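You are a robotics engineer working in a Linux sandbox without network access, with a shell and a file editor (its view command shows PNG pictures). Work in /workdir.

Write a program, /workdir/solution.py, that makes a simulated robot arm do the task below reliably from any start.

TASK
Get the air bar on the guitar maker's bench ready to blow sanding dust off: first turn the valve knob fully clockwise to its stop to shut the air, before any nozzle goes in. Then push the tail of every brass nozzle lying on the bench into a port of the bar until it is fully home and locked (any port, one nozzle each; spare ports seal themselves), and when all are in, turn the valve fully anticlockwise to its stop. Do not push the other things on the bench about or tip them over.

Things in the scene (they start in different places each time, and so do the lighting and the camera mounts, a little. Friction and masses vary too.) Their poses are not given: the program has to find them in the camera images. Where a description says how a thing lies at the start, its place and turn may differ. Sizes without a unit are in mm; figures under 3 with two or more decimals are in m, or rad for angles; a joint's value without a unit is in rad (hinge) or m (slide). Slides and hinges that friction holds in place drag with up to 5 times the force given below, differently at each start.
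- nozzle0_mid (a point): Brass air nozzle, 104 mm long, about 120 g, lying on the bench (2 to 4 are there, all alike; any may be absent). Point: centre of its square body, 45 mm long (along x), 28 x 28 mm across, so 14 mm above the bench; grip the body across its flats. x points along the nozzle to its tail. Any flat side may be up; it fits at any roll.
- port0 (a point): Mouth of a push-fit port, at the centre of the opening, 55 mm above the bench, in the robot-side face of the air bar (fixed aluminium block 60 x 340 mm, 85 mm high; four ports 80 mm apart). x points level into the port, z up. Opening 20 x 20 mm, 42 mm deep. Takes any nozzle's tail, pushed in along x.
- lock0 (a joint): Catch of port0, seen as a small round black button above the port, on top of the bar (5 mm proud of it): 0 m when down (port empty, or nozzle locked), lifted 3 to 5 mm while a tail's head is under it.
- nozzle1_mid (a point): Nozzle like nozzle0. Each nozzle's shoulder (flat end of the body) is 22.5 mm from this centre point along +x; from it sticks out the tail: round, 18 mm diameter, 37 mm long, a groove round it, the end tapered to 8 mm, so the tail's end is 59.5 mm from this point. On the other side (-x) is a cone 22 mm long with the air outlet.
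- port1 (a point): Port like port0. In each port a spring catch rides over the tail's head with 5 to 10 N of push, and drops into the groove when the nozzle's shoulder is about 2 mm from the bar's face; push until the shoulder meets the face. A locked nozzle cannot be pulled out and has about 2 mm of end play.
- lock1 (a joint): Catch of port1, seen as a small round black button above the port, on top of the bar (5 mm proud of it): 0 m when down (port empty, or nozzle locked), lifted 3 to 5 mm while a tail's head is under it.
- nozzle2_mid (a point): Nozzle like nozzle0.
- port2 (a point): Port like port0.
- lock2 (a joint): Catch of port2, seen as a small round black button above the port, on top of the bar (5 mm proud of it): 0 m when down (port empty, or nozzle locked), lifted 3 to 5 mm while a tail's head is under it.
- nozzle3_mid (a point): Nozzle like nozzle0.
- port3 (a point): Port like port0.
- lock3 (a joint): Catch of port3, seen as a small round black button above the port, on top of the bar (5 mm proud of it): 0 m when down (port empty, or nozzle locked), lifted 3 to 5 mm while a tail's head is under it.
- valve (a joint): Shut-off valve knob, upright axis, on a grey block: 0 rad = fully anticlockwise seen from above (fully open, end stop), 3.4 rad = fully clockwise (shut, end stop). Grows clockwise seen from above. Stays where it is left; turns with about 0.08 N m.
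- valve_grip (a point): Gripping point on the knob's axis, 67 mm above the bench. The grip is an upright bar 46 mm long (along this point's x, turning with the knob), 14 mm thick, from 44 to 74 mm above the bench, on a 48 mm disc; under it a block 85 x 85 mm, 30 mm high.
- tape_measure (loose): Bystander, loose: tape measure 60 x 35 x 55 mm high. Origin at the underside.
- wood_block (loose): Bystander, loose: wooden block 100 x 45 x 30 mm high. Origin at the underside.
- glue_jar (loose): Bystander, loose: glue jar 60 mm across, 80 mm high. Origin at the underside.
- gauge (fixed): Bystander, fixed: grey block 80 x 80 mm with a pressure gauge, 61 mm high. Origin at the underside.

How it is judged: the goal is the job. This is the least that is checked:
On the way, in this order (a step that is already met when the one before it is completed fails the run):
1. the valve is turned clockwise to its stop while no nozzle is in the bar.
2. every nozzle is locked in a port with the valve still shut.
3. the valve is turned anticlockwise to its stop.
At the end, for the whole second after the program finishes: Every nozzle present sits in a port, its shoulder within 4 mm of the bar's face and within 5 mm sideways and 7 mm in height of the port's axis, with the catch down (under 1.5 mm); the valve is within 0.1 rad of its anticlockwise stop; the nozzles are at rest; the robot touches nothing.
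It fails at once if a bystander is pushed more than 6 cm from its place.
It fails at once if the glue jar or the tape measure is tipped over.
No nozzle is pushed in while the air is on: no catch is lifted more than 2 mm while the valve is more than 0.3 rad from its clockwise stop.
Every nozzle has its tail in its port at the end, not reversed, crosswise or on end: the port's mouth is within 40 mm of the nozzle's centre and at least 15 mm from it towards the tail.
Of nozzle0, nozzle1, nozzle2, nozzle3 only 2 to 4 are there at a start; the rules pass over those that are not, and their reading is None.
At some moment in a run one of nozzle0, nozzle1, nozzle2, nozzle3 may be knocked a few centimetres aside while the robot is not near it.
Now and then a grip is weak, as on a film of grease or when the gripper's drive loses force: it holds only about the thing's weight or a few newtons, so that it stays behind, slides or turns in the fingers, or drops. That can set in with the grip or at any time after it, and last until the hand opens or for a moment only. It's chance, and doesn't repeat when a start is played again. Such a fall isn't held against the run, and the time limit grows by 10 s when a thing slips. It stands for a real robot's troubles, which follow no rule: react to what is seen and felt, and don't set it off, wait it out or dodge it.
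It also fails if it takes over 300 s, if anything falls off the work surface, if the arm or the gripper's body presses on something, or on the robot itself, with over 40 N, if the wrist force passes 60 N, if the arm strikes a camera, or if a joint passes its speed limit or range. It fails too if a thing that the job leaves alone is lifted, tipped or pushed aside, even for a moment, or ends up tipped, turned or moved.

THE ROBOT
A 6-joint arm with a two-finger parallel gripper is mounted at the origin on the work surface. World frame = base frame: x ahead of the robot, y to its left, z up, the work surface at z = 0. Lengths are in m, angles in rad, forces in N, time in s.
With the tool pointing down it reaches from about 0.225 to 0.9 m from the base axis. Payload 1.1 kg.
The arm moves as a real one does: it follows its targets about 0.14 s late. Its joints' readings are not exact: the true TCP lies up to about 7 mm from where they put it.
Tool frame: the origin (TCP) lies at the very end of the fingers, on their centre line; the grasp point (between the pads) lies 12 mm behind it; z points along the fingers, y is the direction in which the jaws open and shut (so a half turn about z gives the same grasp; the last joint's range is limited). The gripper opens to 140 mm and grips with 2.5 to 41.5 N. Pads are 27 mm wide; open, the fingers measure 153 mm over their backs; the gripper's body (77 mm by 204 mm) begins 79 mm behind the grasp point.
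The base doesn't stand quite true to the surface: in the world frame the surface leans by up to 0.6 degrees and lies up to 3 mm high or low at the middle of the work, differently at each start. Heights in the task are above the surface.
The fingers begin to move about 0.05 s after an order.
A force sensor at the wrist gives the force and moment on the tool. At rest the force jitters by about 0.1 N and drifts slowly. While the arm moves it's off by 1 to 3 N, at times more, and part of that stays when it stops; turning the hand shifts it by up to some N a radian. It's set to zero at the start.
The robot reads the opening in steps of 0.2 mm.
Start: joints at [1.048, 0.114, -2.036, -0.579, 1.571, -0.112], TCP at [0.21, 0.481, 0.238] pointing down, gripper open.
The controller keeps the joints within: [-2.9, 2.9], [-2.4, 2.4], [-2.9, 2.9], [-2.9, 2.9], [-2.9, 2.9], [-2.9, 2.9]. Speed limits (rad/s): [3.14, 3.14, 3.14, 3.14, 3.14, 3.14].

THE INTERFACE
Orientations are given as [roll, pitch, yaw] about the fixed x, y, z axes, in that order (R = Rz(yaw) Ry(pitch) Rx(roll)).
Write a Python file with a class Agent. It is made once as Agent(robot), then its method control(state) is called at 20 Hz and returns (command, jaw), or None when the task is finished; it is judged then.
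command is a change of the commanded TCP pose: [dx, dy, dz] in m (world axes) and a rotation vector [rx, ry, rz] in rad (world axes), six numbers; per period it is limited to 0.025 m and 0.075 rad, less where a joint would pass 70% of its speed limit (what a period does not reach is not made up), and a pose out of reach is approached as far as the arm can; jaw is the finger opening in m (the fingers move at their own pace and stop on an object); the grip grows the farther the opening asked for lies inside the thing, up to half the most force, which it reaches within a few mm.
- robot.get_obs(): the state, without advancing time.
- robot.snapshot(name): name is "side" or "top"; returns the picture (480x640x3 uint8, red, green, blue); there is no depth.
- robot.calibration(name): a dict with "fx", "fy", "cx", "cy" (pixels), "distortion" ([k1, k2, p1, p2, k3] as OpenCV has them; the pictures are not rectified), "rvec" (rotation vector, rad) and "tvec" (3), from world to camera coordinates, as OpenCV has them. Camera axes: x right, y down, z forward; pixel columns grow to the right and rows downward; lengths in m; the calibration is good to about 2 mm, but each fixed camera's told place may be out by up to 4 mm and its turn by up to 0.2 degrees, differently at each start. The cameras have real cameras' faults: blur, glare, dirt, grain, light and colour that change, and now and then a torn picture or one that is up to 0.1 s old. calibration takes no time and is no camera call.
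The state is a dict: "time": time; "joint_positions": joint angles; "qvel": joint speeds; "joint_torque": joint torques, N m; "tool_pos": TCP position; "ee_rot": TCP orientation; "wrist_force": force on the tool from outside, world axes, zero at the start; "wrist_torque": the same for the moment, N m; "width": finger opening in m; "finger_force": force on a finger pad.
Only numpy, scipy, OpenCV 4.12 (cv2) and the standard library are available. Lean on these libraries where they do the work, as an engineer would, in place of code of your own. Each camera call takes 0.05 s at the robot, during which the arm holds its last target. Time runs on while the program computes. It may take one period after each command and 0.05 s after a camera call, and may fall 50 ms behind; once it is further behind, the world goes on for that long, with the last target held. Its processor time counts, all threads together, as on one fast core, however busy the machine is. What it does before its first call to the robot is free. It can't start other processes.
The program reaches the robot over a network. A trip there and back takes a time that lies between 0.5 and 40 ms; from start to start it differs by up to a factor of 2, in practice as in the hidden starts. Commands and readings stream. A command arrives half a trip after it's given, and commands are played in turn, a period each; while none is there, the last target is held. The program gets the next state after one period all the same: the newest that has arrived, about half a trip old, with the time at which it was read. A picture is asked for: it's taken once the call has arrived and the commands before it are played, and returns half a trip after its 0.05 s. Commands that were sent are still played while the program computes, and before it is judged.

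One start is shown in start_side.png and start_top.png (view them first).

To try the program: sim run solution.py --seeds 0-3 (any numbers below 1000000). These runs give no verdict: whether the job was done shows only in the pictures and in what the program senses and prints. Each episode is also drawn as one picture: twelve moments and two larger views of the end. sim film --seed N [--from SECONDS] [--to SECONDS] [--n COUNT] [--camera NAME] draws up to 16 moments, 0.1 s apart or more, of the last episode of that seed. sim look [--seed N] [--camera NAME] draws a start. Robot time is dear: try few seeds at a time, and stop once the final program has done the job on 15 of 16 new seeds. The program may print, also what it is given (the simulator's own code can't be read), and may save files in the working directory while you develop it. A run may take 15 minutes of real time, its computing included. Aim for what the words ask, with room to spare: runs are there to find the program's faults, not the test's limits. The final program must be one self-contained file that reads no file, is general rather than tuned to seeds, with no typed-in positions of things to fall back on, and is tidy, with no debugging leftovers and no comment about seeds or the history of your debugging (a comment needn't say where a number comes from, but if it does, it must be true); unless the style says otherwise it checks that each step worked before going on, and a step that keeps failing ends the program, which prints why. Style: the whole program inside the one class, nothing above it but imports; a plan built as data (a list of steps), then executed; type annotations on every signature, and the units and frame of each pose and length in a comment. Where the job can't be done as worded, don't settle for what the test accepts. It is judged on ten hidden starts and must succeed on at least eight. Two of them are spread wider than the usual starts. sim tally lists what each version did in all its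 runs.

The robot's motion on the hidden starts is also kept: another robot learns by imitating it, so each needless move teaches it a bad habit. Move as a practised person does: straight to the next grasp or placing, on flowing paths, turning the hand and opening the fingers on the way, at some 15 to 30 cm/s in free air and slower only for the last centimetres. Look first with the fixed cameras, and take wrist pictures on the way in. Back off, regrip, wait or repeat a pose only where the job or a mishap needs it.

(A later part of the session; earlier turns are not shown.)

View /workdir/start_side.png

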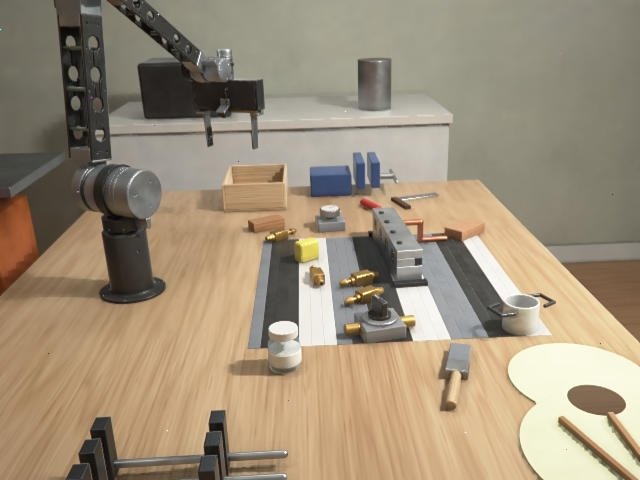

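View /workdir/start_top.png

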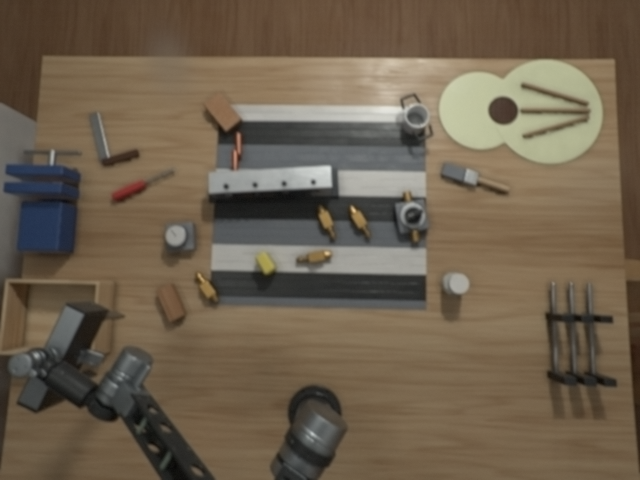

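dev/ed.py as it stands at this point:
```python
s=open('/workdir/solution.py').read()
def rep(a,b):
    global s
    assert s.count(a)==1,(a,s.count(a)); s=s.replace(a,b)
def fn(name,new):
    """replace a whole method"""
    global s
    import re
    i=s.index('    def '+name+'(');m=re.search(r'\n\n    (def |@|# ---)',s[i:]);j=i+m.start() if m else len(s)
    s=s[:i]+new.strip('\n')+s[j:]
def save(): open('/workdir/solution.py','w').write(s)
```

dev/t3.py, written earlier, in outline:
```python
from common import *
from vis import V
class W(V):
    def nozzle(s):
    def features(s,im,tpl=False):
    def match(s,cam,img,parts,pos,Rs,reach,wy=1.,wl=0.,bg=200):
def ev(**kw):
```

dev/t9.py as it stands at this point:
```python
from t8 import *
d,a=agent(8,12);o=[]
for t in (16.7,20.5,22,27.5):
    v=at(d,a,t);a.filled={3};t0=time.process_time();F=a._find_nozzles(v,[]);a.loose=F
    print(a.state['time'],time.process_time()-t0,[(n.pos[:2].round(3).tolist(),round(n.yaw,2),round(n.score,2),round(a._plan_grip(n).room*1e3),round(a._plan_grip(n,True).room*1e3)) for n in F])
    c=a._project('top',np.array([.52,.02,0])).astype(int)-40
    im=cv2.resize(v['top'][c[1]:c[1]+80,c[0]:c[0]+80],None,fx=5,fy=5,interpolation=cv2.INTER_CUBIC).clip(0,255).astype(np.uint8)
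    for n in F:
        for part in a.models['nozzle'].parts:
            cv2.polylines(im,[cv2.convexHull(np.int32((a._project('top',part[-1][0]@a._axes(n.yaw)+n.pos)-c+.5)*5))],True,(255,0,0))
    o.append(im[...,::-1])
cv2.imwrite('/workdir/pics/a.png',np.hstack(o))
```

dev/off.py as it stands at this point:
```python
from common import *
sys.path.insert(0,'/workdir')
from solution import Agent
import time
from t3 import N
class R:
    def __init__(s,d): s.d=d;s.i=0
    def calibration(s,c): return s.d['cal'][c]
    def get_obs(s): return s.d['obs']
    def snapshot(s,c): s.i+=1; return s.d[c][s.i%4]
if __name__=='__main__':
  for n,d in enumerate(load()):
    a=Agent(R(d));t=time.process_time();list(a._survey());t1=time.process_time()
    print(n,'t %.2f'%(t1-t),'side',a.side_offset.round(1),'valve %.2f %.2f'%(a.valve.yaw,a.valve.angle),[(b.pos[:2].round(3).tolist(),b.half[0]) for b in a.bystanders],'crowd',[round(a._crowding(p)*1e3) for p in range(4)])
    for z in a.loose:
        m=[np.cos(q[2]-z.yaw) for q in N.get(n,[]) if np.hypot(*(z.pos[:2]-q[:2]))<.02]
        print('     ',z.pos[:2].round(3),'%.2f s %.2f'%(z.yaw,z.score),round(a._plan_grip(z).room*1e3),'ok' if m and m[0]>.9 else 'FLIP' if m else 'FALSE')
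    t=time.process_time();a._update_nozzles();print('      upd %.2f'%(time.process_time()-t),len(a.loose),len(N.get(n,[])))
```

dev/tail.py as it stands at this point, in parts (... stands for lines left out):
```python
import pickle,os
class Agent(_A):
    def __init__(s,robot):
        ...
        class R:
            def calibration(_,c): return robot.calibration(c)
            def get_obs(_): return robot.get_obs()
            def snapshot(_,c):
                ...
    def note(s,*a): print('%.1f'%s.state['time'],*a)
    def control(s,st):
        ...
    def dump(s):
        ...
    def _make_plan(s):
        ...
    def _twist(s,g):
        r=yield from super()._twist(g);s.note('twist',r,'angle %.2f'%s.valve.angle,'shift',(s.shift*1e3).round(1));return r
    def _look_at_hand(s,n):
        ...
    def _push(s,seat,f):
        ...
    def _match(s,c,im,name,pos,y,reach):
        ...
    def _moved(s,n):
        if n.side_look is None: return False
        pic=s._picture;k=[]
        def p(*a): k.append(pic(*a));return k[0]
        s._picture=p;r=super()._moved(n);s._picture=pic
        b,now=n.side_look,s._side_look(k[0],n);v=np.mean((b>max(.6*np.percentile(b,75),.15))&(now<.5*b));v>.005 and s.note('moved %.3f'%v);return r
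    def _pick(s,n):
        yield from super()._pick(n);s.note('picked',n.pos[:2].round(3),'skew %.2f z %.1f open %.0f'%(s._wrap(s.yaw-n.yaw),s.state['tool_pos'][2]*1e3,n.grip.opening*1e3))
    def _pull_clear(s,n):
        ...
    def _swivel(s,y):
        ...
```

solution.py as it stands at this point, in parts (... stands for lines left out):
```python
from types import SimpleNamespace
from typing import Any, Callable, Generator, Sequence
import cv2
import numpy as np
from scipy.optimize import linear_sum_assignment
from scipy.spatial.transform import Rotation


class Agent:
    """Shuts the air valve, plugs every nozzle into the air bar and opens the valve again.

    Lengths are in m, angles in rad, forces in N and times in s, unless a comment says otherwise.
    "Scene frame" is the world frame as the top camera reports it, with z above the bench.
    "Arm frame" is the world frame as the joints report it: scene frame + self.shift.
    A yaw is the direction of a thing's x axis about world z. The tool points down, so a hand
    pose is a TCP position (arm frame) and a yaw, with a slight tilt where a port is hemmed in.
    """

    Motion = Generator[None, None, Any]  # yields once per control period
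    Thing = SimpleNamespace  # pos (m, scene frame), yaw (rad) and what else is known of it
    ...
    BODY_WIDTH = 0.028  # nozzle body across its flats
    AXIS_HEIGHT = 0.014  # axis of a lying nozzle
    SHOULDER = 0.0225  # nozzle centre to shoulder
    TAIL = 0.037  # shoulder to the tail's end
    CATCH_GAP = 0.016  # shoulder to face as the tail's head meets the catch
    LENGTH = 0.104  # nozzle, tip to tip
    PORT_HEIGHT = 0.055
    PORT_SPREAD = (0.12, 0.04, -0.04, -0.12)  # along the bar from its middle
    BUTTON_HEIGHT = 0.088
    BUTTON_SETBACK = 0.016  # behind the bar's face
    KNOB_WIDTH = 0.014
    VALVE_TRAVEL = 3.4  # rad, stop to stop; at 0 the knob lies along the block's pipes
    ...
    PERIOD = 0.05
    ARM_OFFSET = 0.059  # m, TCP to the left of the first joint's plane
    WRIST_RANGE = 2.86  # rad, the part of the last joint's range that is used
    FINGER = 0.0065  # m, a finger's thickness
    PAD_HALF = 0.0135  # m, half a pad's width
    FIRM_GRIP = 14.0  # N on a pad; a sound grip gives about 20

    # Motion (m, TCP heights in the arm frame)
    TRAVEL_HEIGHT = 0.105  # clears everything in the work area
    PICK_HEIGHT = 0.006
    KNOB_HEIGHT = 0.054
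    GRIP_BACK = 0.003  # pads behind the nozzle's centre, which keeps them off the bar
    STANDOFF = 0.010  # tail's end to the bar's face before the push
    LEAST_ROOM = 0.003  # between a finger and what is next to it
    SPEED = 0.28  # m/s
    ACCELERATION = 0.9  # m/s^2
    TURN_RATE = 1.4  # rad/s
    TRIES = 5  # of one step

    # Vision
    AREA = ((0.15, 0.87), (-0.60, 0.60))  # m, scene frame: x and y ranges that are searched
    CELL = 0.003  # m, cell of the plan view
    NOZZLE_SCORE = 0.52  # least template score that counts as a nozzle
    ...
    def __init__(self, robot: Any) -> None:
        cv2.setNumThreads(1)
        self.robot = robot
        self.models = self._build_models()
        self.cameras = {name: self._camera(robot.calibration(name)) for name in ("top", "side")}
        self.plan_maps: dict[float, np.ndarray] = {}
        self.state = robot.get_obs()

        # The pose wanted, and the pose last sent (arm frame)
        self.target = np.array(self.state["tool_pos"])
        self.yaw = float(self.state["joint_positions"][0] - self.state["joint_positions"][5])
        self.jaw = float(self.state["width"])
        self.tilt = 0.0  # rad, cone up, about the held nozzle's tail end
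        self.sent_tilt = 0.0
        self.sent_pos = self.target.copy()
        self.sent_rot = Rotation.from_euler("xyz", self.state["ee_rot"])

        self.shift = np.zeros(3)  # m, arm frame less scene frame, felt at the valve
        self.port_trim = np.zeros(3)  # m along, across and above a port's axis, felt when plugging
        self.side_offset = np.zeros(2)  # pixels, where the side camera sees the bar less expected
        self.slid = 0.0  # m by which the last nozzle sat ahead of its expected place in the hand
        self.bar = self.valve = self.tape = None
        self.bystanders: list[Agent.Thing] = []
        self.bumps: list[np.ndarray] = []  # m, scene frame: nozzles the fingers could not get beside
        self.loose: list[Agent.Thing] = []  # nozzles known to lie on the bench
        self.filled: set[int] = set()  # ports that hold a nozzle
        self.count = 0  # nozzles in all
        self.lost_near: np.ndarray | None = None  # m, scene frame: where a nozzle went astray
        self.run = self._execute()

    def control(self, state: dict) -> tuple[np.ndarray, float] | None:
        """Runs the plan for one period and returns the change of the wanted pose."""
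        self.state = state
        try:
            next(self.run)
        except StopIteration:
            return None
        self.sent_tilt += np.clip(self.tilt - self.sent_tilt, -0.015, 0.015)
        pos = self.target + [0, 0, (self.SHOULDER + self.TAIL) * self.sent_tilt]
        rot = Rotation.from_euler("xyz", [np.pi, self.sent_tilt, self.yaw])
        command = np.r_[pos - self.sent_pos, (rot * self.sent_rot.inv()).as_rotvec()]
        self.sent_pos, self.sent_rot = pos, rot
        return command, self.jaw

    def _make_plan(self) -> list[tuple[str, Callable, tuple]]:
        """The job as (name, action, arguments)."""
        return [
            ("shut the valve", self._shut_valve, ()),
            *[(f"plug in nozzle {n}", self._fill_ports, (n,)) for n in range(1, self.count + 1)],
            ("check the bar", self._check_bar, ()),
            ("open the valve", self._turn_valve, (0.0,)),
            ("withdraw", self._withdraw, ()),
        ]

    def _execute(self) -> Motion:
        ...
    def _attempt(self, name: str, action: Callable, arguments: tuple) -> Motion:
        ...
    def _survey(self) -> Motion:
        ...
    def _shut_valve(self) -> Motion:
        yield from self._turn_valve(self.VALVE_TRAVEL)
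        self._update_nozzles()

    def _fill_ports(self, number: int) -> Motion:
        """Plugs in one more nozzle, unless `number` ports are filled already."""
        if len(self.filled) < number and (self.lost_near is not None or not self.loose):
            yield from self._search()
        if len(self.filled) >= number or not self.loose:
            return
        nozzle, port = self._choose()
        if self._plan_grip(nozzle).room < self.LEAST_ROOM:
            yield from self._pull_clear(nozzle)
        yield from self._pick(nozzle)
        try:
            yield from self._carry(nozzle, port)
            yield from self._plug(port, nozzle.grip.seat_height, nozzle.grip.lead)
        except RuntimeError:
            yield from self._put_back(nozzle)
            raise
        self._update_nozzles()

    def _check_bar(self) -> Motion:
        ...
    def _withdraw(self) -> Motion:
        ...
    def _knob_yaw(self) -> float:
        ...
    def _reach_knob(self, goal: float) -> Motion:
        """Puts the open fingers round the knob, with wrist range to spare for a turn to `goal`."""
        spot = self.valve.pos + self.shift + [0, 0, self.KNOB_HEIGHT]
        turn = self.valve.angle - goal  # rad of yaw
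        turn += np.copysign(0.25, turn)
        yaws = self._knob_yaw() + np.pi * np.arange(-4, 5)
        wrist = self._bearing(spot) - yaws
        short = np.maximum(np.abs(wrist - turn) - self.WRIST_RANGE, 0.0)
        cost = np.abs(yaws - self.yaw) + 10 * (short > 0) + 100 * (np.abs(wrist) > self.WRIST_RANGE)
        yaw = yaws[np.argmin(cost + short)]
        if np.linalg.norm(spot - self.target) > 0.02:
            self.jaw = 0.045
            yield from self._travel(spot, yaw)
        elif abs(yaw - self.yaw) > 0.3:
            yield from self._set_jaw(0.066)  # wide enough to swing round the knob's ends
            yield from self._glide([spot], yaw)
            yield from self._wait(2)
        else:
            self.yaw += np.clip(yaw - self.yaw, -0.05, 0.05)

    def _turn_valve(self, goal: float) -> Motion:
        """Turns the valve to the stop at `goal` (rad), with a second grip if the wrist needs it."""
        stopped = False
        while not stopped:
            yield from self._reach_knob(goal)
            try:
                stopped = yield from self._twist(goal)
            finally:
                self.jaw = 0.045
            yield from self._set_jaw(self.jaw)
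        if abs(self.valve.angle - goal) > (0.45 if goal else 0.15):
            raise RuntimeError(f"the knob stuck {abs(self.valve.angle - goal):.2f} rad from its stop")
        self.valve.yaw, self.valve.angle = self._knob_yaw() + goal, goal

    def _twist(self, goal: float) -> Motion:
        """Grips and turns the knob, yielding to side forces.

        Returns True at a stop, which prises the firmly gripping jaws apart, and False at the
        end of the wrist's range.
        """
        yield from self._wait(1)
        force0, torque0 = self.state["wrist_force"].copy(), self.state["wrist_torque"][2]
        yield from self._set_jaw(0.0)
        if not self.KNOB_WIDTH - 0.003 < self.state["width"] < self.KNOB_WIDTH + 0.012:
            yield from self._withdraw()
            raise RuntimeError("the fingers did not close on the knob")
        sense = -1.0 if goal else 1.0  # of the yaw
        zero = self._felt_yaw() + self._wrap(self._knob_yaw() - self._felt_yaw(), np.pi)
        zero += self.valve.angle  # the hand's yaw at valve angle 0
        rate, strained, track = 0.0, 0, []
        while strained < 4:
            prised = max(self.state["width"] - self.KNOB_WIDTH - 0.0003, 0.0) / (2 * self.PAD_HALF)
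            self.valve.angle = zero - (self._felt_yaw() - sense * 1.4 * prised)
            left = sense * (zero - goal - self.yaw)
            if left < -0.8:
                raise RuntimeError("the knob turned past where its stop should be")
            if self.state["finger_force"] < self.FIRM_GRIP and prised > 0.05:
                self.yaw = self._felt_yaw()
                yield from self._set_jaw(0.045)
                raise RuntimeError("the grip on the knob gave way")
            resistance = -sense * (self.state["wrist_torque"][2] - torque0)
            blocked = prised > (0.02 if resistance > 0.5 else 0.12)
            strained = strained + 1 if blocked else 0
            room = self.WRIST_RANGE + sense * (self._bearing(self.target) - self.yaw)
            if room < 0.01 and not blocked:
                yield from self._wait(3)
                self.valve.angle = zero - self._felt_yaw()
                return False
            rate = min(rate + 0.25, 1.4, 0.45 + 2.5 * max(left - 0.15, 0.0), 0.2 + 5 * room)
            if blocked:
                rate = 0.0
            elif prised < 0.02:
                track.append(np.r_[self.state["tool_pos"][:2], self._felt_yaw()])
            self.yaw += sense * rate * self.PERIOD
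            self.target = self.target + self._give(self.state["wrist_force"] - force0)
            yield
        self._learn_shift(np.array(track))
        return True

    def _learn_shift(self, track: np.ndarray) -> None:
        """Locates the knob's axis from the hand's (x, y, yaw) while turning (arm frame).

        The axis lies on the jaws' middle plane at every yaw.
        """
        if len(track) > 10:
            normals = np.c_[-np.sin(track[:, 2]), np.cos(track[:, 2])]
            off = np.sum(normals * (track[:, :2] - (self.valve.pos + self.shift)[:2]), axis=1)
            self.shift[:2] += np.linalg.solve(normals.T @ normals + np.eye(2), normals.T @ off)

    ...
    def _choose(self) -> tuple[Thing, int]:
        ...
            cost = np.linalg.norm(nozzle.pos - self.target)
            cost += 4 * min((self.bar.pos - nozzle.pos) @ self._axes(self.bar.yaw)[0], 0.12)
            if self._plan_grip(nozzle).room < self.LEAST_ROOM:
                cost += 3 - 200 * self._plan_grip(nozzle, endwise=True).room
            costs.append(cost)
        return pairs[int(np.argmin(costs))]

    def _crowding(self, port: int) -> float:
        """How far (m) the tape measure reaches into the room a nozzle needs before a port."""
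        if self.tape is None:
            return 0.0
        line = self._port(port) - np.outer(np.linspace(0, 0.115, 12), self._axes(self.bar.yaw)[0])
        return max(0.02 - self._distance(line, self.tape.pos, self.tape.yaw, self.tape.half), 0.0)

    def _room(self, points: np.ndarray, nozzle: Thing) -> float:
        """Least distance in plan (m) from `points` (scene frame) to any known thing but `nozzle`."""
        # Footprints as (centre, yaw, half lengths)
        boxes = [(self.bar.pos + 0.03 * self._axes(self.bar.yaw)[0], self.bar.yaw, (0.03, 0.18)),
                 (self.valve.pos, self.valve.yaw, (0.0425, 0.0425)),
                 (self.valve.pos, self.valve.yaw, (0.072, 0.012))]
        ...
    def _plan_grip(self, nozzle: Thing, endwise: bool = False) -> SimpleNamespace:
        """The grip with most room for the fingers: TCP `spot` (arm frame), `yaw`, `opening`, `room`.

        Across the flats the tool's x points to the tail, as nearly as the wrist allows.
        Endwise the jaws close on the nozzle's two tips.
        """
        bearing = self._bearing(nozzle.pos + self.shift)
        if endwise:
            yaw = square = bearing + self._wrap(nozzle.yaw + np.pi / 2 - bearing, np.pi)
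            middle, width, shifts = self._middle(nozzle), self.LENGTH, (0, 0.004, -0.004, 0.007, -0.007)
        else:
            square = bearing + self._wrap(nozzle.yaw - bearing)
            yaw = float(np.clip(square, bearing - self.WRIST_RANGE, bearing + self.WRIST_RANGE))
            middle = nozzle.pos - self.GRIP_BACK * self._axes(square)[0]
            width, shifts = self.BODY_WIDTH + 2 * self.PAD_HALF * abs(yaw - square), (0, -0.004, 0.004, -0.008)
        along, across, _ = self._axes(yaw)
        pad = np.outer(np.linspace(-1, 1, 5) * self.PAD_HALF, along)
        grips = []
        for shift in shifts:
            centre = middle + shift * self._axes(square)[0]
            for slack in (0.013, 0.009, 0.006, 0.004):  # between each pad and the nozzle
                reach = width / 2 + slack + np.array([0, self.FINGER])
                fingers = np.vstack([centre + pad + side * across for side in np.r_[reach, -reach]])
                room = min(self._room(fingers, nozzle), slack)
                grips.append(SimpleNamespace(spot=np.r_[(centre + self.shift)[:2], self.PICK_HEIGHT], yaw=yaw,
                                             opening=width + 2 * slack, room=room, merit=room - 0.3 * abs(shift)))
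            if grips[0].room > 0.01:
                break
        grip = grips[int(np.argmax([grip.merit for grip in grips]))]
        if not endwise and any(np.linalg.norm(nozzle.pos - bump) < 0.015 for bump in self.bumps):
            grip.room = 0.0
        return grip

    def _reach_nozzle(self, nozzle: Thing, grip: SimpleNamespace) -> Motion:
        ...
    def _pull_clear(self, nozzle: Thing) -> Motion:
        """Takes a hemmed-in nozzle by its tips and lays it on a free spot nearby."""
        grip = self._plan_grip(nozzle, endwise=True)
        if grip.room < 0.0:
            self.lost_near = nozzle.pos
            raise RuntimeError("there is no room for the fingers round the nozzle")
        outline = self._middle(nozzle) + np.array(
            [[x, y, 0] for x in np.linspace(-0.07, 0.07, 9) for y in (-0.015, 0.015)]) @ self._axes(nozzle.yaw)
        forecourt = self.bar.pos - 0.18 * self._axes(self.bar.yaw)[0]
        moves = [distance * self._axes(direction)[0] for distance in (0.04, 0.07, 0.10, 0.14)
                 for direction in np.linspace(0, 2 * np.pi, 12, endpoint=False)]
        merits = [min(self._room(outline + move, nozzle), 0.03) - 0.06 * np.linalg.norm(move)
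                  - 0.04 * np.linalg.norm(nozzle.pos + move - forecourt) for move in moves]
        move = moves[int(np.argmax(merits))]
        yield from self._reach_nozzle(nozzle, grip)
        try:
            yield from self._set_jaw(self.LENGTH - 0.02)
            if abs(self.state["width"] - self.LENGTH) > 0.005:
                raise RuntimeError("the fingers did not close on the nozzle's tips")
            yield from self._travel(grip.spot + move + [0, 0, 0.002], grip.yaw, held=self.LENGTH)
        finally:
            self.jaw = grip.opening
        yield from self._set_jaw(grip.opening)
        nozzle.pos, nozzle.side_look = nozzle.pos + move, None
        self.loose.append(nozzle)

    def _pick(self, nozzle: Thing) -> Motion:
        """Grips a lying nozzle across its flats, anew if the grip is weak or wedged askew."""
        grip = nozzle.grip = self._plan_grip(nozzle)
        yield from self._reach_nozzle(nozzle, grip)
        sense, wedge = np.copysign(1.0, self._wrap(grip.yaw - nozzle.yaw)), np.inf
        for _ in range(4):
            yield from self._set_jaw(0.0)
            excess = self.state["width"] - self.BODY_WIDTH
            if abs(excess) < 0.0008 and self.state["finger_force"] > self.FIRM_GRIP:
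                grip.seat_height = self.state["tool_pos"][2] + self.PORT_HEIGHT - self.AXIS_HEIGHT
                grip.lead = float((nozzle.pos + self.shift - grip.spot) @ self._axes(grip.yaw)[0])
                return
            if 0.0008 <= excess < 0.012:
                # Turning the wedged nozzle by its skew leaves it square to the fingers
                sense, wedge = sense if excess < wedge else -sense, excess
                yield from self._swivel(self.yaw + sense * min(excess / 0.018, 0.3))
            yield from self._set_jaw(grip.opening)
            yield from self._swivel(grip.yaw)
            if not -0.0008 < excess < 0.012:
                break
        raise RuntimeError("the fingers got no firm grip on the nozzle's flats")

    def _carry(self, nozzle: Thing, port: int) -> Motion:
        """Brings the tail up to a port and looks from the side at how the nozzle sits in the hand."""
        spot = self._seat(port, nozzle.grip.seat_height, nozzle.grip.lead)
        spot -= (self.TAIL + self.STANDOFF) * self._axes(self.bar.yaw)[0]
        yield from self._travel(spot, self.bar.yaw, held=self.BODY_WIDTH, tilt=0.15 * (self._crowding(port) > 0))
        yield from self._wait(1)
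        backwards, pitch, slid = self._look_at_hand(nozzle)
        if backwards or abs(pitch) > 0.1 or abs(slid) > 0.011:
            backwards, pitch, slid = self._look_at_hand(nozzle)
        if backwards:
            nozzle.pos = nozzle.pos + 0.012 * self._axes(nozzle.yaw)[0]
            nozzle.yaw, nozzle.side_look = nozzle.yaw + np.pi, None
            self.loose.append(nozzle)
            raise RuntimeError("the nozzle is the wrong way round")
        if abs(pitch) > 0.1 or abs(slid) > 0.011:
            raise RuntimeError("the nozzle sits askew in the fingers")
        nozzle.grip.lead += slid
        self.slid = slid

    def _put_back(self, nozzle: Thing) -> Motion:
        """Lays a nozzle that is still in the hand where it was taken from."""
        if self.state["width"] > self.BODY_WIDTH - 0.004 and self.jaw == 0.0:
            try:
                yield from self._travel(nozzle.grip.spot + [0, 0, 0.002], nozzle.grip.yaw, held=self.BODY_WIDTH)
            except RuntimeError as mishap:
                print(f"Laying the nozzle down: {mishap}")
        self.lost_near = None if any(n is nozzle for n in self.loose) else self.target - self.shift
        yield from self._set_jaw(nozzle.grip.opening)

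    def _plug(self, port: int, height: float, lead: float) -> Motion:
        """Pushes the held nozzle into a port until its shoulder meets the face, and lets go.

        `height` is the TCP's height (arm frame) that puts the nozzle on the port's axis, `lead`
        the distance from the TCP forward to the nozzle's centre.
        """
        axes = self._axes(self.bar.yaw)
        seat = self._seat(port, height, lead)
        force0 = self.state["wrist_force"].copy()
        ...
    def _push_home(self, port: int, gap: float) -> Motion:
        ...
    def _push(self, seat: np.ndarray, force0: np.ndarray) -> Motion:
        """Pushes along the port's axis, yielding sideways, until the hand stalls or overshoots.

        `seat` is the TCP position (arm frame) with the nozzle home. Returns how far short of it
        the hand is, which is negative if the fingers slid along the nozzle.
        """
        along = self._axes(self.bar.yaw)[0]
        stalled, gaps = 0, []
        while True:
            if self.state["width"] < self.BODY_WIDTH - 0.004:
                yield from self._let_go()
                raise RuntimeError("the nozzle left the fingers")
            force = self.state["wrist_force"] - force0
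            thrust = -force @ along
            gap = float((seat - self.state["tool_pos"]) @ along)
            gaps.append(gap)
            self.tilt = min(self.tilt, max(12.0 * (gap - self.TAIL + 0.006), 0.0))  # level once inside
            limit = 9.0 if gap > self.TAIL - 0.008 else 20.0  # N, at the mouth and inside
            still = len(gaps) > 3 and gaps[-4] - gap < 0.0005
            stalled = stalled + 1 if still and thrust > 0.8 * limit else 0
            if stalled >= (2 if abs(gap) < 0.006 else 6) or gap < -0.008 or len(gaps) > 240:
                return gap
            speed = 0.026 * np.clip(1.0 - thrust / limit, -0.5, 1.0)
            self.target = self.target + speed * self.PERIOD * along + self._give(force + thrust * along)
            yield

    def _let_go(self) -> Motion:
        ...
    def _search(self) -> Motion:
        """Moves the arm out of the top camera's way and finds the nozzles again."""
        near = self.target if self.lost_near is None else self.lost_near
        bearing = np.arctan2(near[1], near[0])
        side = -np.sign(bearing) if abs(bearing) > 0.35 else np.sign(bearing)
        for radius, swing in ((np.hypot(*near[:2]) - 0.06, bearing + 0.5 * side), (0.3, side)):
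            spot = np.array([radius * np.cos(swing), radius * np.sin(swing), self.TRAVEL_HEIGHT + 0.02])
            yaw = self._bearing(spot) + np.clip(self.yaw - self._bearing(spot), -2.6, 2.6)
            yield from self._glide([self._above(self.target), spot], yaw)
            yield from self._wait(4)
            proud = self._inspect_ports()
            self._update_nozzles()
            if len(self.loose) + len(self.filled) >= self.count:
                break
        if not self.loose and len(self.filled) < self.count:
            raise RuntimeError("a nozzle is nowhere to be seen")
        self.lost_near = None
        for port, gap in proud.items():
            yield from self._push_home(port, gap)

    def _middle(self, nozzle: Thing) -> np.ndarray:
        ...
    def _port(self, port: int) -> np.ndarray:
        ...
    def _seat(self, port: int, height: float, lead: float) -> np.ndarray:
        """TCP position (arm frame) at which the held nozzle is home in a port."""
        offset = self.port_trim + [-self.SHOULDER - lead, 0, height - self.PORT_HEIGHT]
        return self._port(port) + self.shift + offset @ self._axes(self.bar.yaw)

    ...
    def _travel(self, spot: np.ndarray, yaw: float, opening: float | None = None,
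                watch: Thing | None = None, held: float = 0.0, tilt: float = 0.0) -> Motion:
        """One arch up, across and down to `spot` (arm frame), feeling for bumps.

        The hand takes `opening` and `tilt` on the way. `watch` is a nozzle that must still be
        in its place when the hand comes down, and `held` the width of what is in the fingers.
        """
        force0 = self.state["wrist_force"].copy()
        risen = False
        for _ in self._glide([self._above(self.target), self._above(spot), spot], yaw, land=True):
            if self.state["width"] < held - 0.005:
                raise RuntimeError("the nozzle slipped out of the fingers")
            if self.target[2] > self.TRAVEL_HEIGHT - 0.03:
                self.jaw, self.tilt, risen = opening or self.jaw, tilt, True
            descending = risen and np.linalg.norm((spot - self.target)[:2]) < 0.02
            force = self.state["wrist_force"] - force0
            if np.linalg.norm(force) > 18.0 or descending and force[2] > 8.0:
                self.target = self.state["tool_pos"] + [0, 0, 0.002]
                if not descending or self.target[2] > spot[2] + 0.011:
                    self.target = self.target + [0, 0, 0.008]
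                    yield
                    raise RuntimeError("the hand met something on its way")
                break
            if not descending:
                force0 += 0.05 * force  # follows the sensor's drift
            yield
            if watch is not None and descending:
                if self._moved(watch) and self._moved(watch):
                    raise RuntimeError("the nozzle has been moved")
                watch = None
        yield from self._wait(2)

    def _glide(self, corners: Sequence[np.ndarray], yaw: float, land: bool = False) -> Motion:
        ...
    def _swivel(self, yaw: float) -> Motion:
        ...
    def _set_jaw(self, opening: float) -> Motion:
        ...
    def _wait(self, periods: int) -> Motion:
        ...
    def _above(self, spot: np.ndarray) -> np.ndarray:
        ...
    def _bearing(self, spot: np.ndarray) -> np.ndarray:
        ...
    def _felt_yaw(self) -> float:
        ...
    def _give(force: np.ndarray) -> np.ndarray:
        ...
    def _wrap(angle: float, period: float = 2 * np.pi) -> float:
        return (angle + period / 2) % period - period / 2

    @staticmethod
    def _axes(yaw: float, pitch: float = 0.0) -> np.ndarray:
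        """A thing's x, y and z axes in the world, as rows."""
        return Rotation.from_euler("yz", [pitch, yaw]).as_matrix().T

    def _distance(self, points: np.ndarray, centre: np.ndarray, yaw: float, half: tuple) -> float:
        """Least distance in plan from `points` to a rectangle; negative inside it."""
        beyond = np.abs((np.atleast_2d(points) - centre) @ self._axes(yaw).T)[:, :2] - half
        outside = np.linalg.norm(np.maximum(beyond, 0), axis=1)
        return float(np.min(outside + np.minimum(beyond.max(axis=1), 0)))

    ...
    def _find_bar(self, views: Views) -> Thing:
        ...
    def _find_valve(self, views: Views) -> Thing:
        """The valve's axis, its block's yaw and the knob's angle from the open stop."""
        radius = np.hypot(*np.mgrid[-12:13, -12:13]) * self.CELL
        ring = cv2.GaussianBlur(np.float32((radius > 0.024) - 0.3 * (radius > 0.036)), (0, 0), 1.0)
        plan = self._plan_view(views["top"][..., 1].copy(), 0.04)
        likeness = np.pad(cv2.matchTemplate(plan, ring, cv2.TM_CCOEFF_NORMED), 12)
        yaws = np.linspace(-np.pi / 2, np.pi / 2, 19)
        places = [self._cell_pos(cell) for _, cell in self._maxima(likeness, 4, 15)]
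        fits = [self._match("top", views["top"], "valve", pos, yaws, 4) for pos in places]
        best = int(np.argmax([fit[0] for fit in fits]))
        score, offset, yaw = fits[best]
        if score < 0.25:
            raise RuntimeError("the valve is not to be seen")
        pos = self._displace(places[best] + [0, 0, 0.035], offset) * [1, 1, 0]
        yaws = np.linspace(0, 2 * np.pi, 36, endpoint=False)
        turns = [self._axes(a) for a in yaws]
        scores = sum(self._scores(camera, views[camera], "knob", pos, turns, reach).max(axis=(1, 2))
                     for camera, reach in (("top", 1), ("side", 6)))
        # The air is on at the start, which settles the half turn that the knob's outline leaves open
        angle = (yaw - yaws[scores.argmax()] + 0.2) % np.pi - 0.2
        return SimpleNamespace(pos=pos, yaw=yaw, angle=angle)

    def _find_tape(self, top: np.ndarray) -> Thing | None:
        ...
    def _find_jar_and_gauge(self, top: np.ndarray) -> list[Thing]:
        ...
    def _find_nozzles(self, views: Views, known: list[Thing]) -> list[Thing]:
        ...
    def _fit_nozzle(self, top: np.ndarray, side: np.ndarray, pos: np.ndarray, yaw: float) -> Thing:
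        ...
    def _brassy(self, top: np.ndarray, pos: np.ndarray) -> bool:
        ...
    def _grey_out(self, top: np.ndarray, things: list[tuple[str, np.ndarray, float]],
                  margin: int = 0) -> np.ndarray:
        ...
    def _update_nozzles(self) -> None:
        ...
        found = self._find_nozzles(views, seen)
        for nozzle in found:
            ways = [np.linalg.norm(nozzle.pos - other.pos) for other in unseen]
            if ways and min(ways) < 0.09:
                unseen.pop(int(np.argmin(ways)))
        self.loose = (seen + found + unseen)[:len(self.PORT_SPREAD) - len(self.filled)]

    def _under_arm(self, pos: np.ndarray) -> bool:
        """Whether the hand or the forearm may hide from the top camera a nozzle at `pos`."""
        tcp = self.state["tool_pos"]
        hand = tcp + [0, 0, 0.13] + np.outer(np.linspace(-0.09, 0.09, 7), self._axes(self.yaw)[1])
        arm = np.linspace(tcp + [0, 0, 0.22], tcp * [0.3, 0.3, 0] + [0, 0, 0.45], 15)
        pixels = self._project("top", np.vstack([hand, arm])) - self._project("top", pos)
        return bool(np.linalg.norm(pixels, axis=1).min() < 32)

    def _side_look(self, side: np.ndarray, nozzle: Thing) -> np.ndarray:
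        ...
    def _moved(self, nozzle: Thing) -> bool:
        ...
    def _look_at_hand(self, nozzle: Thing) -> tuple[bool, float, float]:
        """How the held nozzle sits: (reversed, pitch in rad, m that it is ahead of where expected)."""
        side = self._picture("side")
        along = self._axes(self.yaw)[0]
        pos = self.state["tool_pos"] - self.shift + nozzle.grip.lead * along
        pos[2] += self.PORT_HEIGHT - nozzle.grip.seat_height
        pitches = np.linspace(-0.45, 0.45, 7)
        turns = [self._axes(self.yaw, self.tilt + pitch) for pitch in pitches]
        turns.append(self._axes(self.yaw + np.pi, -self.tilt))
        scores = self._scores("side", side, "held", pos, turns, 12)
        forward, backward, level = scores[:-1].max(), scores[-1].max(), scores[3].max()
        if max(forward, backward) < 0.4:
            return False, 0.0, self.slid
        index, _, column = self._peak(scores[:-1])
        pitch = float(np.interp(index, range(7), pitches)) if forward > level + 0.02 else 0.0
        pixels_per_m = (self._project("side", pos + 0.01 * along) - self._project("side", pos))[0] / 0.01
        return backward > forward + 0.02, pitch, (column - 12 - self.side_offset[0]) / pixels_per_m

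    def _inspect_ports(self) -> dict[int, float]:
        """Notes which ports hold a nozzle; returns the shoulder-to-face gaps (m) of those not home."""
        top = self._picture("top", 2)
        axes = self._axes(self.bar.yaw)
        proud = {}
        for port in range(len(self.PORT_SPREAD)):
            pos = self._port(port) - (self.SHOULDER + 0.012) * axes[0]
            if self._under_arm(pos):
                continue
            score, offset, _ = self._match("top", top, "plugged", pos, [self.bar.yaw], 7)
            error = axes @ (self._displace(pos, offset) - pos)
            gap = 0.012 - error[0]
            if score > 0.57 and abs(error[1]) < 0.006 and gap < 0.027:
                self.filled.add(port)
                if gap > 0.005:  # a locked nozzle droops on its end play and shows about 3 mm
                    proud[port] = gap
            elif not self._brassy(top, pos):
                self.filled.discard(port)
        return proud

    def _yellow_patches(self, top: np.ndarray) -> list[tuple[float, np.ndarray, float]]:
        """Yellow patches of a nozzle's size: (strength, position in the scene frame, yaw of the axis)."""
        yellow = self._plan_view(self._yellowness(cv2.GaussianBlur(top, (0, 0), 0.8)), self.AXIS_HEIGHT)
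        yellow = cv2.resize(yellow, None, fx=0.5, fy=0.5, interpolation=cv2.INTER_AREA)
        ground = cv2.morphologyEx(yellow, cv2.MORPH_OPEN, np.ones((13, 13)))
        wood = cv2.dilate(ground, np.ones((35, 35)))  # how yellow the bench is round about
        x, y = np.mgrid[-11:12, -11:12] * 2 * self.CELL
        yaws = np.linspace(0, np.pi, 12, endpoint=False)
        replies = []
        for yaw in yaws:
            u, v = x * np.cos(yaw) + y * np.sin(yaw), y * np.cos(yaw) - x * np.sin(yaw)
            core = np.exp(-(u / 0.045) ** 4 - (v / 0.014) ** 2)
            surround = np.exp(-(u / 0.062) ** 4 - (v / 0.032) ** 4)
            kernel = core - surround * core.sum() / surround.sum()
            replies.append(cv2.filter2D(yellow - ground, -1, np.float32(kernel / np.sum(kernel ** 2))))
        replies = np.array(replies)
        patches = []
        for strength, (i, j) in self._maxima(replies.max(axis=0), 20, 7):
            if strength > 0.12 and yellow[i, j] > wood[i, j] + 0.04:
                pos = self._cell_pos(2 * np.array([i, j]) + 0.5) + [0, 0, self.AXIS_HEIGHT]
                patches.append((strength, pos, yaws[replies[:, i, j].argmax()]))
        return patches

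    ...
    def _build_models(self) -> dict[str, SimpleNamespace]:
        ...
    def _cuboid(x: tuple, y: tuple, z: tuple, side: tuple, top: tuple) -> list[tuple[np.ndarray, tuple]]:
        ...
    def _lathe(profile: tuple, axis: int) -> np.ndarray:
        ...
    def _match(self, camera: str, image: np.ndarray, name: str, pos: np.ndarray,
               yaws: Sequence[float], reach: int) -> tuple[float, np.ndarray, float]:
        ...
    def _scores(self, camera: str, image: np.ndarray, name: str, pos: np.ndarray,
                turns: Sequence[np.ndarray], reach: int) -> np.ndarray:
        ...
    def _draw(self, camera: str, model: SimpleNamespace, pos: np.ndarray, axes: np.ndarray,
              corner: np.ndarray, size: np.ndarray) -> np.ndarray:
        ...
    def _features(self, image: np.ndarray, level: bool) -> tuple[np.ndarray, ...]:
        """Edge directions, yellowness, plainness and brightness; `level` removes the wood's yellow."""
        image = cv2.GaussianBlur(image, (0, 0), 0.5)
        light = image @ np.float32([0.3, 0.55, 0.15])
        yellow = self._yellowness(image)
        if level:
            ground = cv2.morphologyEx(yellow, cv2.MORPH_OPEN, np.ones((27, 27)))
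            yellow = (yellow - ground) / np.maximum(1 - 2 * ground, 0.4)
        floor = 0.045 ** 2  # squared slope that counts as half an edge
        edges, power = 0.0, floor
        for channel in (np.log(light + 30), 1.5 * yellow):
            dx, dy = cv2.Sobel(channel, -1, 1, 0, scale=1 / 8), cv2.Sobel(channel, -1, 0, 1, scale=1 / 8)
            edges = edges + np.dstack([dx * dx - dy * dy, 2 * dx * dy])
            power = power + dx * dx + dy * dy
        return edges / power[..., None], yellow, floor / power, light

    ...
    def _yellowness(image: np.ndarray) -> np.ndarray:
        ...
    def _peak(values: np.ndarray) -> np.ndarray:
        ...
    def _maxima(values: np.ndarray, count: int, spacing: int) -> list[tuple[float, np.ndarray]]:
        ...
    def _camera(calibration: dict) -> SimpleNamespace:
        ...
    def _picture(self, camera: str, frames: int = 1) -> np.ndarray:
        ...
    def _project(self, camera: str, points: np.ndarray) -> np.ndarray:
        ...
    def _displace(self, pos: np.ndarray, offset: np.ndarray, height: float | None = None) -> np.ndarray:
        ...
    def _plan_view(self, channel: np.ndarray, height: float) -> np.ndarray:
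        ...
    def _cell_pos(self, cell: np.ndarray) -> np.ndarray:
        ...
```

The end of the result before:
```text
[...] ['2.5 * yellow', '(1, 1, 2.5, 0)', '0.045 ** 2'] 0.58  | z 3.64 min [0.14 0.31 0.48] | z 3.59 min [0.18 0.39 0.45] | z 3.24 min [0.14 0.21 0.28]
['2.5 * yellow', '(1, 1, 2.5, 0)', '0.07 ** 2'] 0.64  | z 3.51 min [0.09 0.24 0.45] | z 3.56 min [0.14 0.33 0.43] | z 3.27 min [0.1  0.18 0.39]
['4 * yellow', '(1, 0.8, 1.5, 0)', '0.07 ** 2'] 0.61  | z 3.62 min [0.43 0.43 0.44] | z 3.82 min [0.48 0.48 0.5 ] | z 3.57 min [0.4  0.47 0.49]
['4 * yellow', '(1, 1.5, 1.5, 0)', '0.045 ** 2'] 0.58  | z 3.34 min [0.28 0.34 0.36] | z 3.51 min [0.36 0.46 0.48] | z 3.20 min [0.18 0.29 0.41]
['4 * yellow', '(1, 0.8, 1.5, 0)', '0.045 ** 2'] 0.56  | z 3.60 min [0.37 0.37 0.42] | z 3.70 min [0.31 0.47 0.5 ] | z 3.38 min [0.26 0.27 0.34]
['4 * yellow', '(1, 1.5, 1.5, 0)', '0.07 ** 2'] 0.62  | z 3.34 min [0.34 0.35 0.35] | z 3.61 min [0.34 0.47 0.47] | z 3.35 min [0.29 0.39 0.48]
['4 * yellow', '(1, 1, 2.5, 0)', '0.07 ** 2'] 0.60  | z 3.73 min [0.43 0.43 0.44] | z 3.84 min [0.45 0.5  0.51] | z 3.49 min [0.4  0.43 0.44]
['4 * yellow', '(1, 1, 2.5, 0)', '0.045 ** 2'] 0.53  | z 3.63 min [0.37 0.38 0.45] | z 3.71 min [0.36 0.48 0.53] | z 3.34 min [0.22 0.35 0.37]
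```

```bash
cd /workdir/dev; cat > e5.py <<'E'
from ed import *
import ed
rep("1.5 * yellow","4 * yellow");rep("0.045 ** 2","0.07 ** 2")
rep("TRIES = 5 ","TRIES = 8 ")
# polar arm error
rep('''the joints report it: scene frame + self.shift.''','''the joints report it; _to_arm converts.''')
rep('''        self.shift = np.zeros(3)  # m, arm frame less scene frame, felt at the valve
''','''        # Arm frame less scene frame, felt at the valve: rad about the base and m away from it
        self.swing = self.stretch = 0.0
''')
rep("spot = self.valve.pos + self.shift + [0, 0, self.KNOB_HEIGHT]","spot = self.valve.spot")
rep("return SimpleNamespace(pos=pos, yaw=yaw, angle=angle)","return SimpleNamespace(pos=pos, yaw=yaw, angle=angle, spot=pos + [0, 0, self.KNOB_HEIGHT])")
rep('''the knob's angle from the open stop."""''','''the knob's angle from the open stop.

        `spot` is the TCP position (arm frame) at which to grip the knob.
        """''')
fn('_learn_shift','''
    def _locate_knob(self, track: np.ndarray) -> None:
        """Locates the knob's axis from the hand's (x, y, yaw) while turning (arm frame).

        The axis lies on the jaws' middle plane at every yaw. Where it was felt, against where
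        it was seen, ties the arm frame to the scene frame.
        """
        normals = np.c_[-np.sin(track[:, 2]), np.cos(track[:, 2])]
        off = np.sum(normals * (track[:, :2] - self.valve.spot[:2]), axis=1)
        self.valve.spot[:2] += np.linalg.solve(normals.T @ normals + np.eye(2), normals.T @ off)
        x, y, _ = self.valve.pos
        outward, sideways, _ = self._axes(np.arctan2(y, x)) @ (self.valve.spot - self.valve.pos)
        if not self.filled:
            self.swing, self.stretch = sideways / np.hypot(x, y), 0.6 * outward
''')
rep("        self._learn_shift(np.array(track))\n","        if len(track) > 10:\n            self._locate_knob(np.array(track))\n")
rep("self._bearing(nozzle.pos + self.shift)","self._bearing(self._to_arm(nozzle.pos))")
rep("(centre + self.shift)[:2]","self._to_arm(centre)[:2]")
rep("(nozzle.pos + self.shift - grip.spot)","(self._to_arm(nozzle.pos) - grip.spot)")
rep("else self.target - self.shift","else self.target")
rep("self._port(port) + self.shift + offset","self._to_arm(self._port(port)) + offset")
rep('''        pos = self.state["tool_pos"] - self.shift + nozzle.grip.lead * along
''','''        tcp = self.state["tool_pos"]
        pos = tcp - (self._to_arm(tcp) - tcp) + nozzle.grip.lead * along
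''')
rep("    def _distance(",'''    def _to_arm(self, pos: np.ndarray) -> np.ndarray:
        """A point of the scene frame in the arm frame."""
        x, y, _ = pos
        return pos + self.swing * np.array([-y, x, 0]) + self.stretch * np.array([x, y, 0]) / np.hypot(x, y)

    def _distance(''')
# valve
rep('''        turn = self.valve.angle - goal  # rad of yaw
        turn += np.copysign(0.25, turn)
''','''        turn = self.valve.angle - goal + (-0.3 if goal else 0.15)  # rad of yaw, with a margin
''')
fn('_turn_valve','''
    def _turn_valve(self, goal: float) -> Motion:
        """Turns the valve to the stop at `goal` (rad), with a second grip if the wrist needs it."""
        for _ in range(2):
            yield from self._reach_knob(goal)
            stopped = yield from self._twist(goal)
            yield from self._set_jaw(0.045)
            # The shut stop is known by sight only; the open one lies a known turn from it
            if stopped or not goal and self.valve.angle < 0.02:
                break
        else:
            raise RuntimeError("the knob reached no stop")
        if abs(self.valve.angle - goal) > (0.45 if goal else 0.15):
            raise RuntimeError(f"the knob stuck {abs(self.valve.angle - goal):.2f} rad from its stop")
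        self.valve.yaw, self.valve.angle = self._knob_yaw() + goal, goal
''')
rep('''            if left < -0.8:
                raise RuntimeError("the knob turned past where its stop should be")
''','')
rep('''            if room < 0.01 and not blocked:''','''            if (room < 0.01 or left < -0.8) and not blocked:''')
rep('''and False at the
        end of the wrist's range.''','''and False at the
        end of the wrist's range or well past where the stop should be.''')
rep('''        self._update_nozzles()

    def _fill_ports''','''        self._glance()

    def _fill_ports''')
rep('''            raise
        self._update_nozzles()
''','''            raise
        self._glance()
''')
rep('''        self._update_nozzles()
        left_out''','''        self._glance()
        left_out''')
rep('''            self._update_nozzles()
            if len''','''            self._refind_nozzles()
            if len''')
rep("bearing + 0.5 * side","bearing + 0.6 * side")
fn('_update_nozzles','''
    def _glance(self) -> None:
        """A look over the bench; the nozzles are found anew if one has left its place or appeared."""
        views = {name: self._picture(name) for name in self.cameras}
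        changed = False
        for nozzle in self.loose:
            if not self._under_arm(nozzle.pos):
                score, offset, _ = self._match("top", views["top"], "nozzle", nozzle.pos, [nozzle.yaw], 3)
                changed |= score < nozzle.score - 0.08 or np.linalg.norm(offset) > 1.0
        if changed or self._find_nozzles(views, self.loose):
            before = self.loose
            self._refind_nozzles()
            if len(self.loose) < len(before):
                self.lost_near = np.mean([nozzle.pos for nozzle in before], axis=0)

    def _refind_nozzles(self) -> None:
        """Finds the tape measure and the nozzles anew, keeping those that the arm may be hiding."""
        views = {name: self._picture(name) for name in self.cameras}
        if self.tape is not None and not self._under_arm(self.tape.pos):
            yaws = self.tape.yaw + np.linspace(-0.2, 0.2, 3)
            score, offset, yaw = self._match("top", views["top"], "tape", self.tape.pos, yaws, 6)
            if score > 0.6 and np.linalg.norm(offset) > 1.0:
                self.tape.pos, self.tape.yaw = self._displace(self.tape.pos, offset), yaw
        hidden = [nozzle for nozzle in self.loose if self._under_arm(nozzle.pos)]
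        found = self._find_nozzles(views, hidden)
        while hidden and found and len(hidden + found + [*self.filled]) > self.count:
            ways = [min(np.linalg.norm(old.pos - new.pos) for new in found) for old in hidden]
            if min(ways) > 0.1:
                break
            hidden.pop(int(np.argmin(ways)))  # it was knocked out into view
        # One more than were counted at the start has to be seen very plainly
        found = [found[index] for index in np.argsort([-nozzle.score for nozzle in found])]
        expected = self.count - len(self.filled) - len(hidden)
        found = [nozzle for rank, nozzle in enumerate(found) if rank < expected or nozzle.score > 0.7]
        self.loose = (hidden + found)[:len(self.PORT_SPREAD) - len(self.filled)]
''')
rep("def _under_arm(self, pos: np.ndarray) -> bool:","def _under_arm(self, pos: np.ndarray, margin: float = 42.0) -> bool:")
rep("hide from the top camera a nozzle at `pos`.","come within `margin` pixels of `pos` in the top picture.")
rep(".min() < 32)",".min() < margin)")
rep("            if self._under_arm(pos):\n                continue","            if self._under_arm(pos, 30.0):\n                continue")
rep('''        wood = cv2.dilate(ground, np.ones((35, 35)))  # how yellow the bench is round about
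''','''        wood = cv2.dilate(ground, np.ones((35, 35)))  # how yellow the bench is round about
        if self.wood is None:
            self.wood = wood
        wood = np.maximum(wood, self.wood)
''')
rep("        self.state = robot.get_obs()\n","        self.wood: np.ndarray | None = None  # plan of the bench's yellowness before the arm covers it\n        self.state = robot.get_obs()\n")
rep('''        nozzle.pos, nozzle.side_look = nozzle.pos + move, None
''','''        nozzle.pos, nozzle.side_look, self.bumps = nozzle.pos + move, None, []
''')
# crowding
fn('_crowding','''
    def _crowding(self, port: int) -> float:
        """How far (m) something tall reaches into the room that a nozzle needs before a port."""
        line = self._port(port) - np.outer(np.linspace(0, 0.115, 12), self._axes(self.bar.yaw)[0])
        boxes = [(thing.pos, thing.yaw, thing.half) for thing in self.bystanders]
        boxes.append((self.valve.pos, self._knob_yaw(), (0.023, 0.007)))
        return max(0.02 - min(self._distance(line, *box) for box in boxes), 0.0)
''')
rep("tilt=0.15 * (self._crowding(port) > 0))","tilt=tilt)")
rep("        yield from self._travel(spot, self.bar.yaw, held=","        tilt = self.TILT if self._crowding(port) else 0.0\n        yield from self._travel(spot, self.bar.yaw, held=")
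rep("    LEAST_ROOM =","    TILT = 0.2  # rad, lifts the cone over a thing that stands close before a port\n    LEAST_ROOM =")
rep("-0.015, 0.015)","-0.025, 0.025)")
rep('''            self.tilt = min(self.tilt, max(12.0 * (gap - self.TAIL + 0.006), 0.0))  # level once inside
''','''            to_catch = (seat - self.target) @ along - self.CATCH_GAP
            self.tilt = min(self.tilt, self.TILT * max(to_catch, 0.0) / 0.014)  # level by the catch
''')
# reversed nozzle
rep("nozzle.pos = nozzle.pos + 0.012 * self._axes(nozzle.yaw)[0]","nozzle.pos = nozzle.pos + (slid - self.slid) * self._axes(nozzle.yaw)[0]")
rep('''        index, _, column = self._peak(scores[:-1])
''','''        backwards = backward > forward + 0.02
        index, _, column = self._peak(scores[-1:] if backwards else scores[:-1])
''')
rep("return backward > forward + 0.02, pitch,","return backwards, pitch,")
# weak grip at lift-off
rep('''            if self.state["width"] < held - 0.005:
                raise RuntimeError("the nozzle slipped out of the fingers")
''','''            if self.state["width"] < held - 0.005:
                raise RuntimeError("the nozzle slipped out of the fingers")
            if held and self.state["finger_force"] < self.FIRM_GRIP and self.state["tool_pos"][2] < 0.015 and not risen:
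                return False
''')
rep('''                watch = None
        yield from self._wait(2)
''','''                watch = None
        yield from self._wait(2)
        return True
''')
rep('''the width of what is in the fingers.''','''the width of what is in the fingers.
        Returns False, at once, if the grip weakens before that has left the bench.''')
rep('''        yield from self._pick(nozzle)
        try:
            yield from self._carry(nozzle, port)
''','''        nozzle.grip = self._plan_grip(nozzle)
        yield from self._reach_nozzle(nozzle, nozzle.grip)
        try:
            yield from self._carry(nozzle, port)
            self._check_hold(nozzle)
''')
rep('''        grip = nozzle.grip = self._plan_grip(nozzle)
        yield from self._reach_nozzle(nozzle, grip)
''','''        grip = nozzle.grip
''')
rep("def _pick(","def _grip(")
rep('"""Grips a lying nozzle across its flats, anew','"""Closes the fingers on a lying nozzle\'s flats, anew')
fn('_carry','''
    def _carry(self, nozzle: Thing, port: int) -> Motion:
        """Grips the nozzle and brings its tail up to a port."""
        grip, bench = nozzle.grip, self.target
        tilt = self.TILT if self._crowding(port) else 0.0
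        for _ in range(3):
            yield from self._grip(nozzle)
            spot = self._seat(port, grip.seat_height, grip.lead)
            spot -= (self.TAIL + self.STANDOFF) * self._axes(self.bar.yaw)[0]
            if (yield from self._travel(spot, self.bar.yaw, held=self.BODY_WIDTH, tilt=tilt)):
                yield from self._wait(1)
                return
            print(f"{self.state['time']:.1f} s: the grip weakened on lifting; gripping anew")
            self.jaw = grip.opening
            yield from self._glide([bench], grip.yaw, land=True)
            yield from self._wait(3)
        raise RuntimeError("the grip keeps weakening")

    def _check_hold(self, nozzle: Thing) -> None:
        """Looks from the side at how the nozzle sits in the hand; a doubt gets a second look."""
        for _ in range(2):
            backwards, pitch, slid = self._look_at_hand(nozzle)
            if not backwards and abs(pitch) < 0.1 and abs(slid) < 0.011:
                nozzle.grip.lead += slid
                self.slid = slid
                return
        if not backwards:
            raise RuntimeError("the nozzle sits askew in the fingers")
        nozzle.pos = nozzle.pos + (slid - self.slid) * self._axes(nozzle.yaw)[0]
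        nozzle.yaw, nozzle.side_look = nozzle.yaw + np.pi, None
        self.loose.append(nozzle)
        raise RuntimeError("the nozzle is the wrong way round")
''')
rep('''            yield from self._travel(grip.spot + move + [0, 0, 0.002], grip.yaw, held=self.LENGTH)
''','''            if not (yield from self._travel(grip.spot + move + [0, 0, 0.002], grip.yaw, held=self.LENGTH)):
                raise RuntimeError("the grip on the nozzle's tips weakened")
''')
save()
s=open('tail.py').read().replace("'shift',(s.shift*1e3).round(1)","'swing %.4f stretch %.1f'%(s.swing,s.stretch*1e3)").replace("def _pick(s,n):\n        yield from super()._pick(n)","def _grip(s,n):\n        yield from super()._grip(n)")
s+='''    def _refind_nozzles(s):
        super()._refind_nozzles();s.note('refind',[(n.pos[:2].round(3).tolist(),round(n.yaw,2),round(n.score,2)) for n in s.loose])
    def _scores(s,c,im,name,*a):
        r=super()._scores(c,im,name,*a)
        if name=='held': print('   held',r.max((1,2)).round(2),end=' ')
        return r
'''
open('tail.py','w').write(s)
E
python3 e5.py; python3 - <<'E'
s=open('off.py').read().replace("from t3 import N","N={n:[(x,y,w+np.pi*(i==28)) for x,y,w,i in v] for n,v in pickle.load(open('/workdir/dev/lab.pkl','rb')).items()}").replace("_update_nozzles","_glance");open('off.py','w').write(s)
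E
OMP_NUM_THREADS=1 python3 off.py > o.txt; grep -E "FALSE|FLIP" o.txt; grep upd o.txt | tr -d '\n'; echo; grep side o.txt | sed 's/\[(.*)\]//' ; grep ok o.txt | awk '{print $(NF-2)}' | sort | head -3; OMP_NUM_THREADS=1 python3 t9.py
```

```text

0 t 1.35 side [-1.6 -0.6] valve 0.51 1.21  crowd [0, 0, 0, 0]
0.72
0.73
16.6667 0.4779191460000001 [([0.539, 0.024], 5.32, 0.74, 13, 13), ([0.514, 0.173], 0.79, 0.75, 13, 13), ([0.469, -0.022], 2.29, 0.67, 13, 13)]
20.3333 0.527938394 [([0.514, 0.173], 0.79, 0.74, 13, 13), ([0.541, 0.024], 5.47, 0.76, -5, 11), ([0.534, -0.011], 2.29, 0.74, -4, 13)]
21.7583 0.5168111240000002 [([0.514, 0.173], 0.8, 0.77, 13, 13), ([0.535, -0.012], 2.27, 0.76, -4, 13), ([0.542, 0.025], 5.45, 0.75, -7, 11)]
27.7167 0.5262839319999992 [([0.514, 0.173], 0.8, 0.77, 13, 13), ([0.535, -0.011], 2.26, 0.77, -3, 11), ([0.543, 0.025], 5.52, 0.77, -8, 13)]
Traceback (most recent call last):
  File "/workdir/dev/e5.py", line 155, in <module>
    rep("-0.015, 0.015)","-0.025, 0.025)")
    ~~~^^^^^^^^^^^^^^^^^^^^^^^^^^^^^^^^^^^
  File "/workdir/dev/ed.py", line 4, in rep
    assert s.count(a)==1,(a,s.count(a)); s=s.replace(a,b)
           ^^^^^^^^^^^^^
AssertionError: ('-0.015, 0.015)', 2)
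Traceback (most recent call last):
  File "/workdir/dev/off.py", line 18, in <module>
    t=time.process_time();a._glance();print('      upd %.2f'%(time.process_time()-t),len(a.loose),len(N.get(n,[])))
                          ^^^^^^^^^
AttributeError: 'Agent' object has no attribute '_glance'
```

```bash
cd /workdir/dev; sed -i 's/rep("-0.015, 0.015)","-0.025, 0.025)")/rep("tilt, -0.015, 0.015)","tilt, -0.025, 0.025)")/' e5.py; python3 e5.py && { OMP_NUM_THREADS=1 python3 off.py > o.txt; grep -E "FALSE|FLIP" o.txt; grep upd o.txt | tr -d '\n'; echo; grep side o.txt | sed 's/\[(.*)\]//' ; grep ok o.txt | awk '{print $(NF-2)}' | sort | head -3; OMP_NUM_THREADS=1 python3 t9.py; }
```

```text
      upd 0.06 2 2      upd 0.08 4 4      upd 0.08 3 3
0 t 1.18 side [-1.6 -0.6] valve 0.51 1.21  crowd [0, 0, 0, 0]
1 t 1.43 side [0.  2.8] valve -0.53 1.74  crowd [0, 0, 0, 0]
2 t 1.31 side [ 0.5 -0.3] valve -0.07 1.85  crowd [0, 0, 0, 0]
0.65
0.69
0.69
16.6667 0.5281246030000002 [([0.54, 0.024], 5.31, 0.71, 13, 13), ([0.514, 0.174], 0.79, 0.72, 13, 13), ([0.47, -0.021], 2.3, 0.68, 13, 13)]
20.3333 0.4999626530000003 [([0.514, 0.174], 0.79, 0.71, 13, 13), ([0.543, 0.026], 5.44, 0.67, -6, 13), ([0.536, -0.012], 2.27, 0.69, -4, 13)]
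21.7583 0.7719338390000003 [([0.515, 0.174], 0.8, 0.74, 13, 13), ([0.536, -0.007], 2.13, 0.63, 13, 13)]
27.7167 0.4913140069999997 [([0.515, 0.174], 0.8, 0.73, 13, 13), ([0.535, -0.011], 2.26, 0.72, -3, 9), ([0.542, 0.024], 5.53, 0.74, -9, 13)]
Traceback (most recent call last):
  File "/workdir/dev/off.py", line 13, in <module>
    a=Agent(R(d));t=time.process_time();list(a._survey());t1=time.process_time()
                                        ~~~~^^^^^^^^^^^^^
  File "/workdir/solution.py", line 149, in _survey
    self.valve = self._find_valve(views)
                 ~~~~~~~~~~~~~~~~^^^^^^^
  File "/workdir/solution.py", line 770, in _find_valve
    raise RuntimeError("the valve is not to be seen")
RuntimeError: the valve is not to be seen
```

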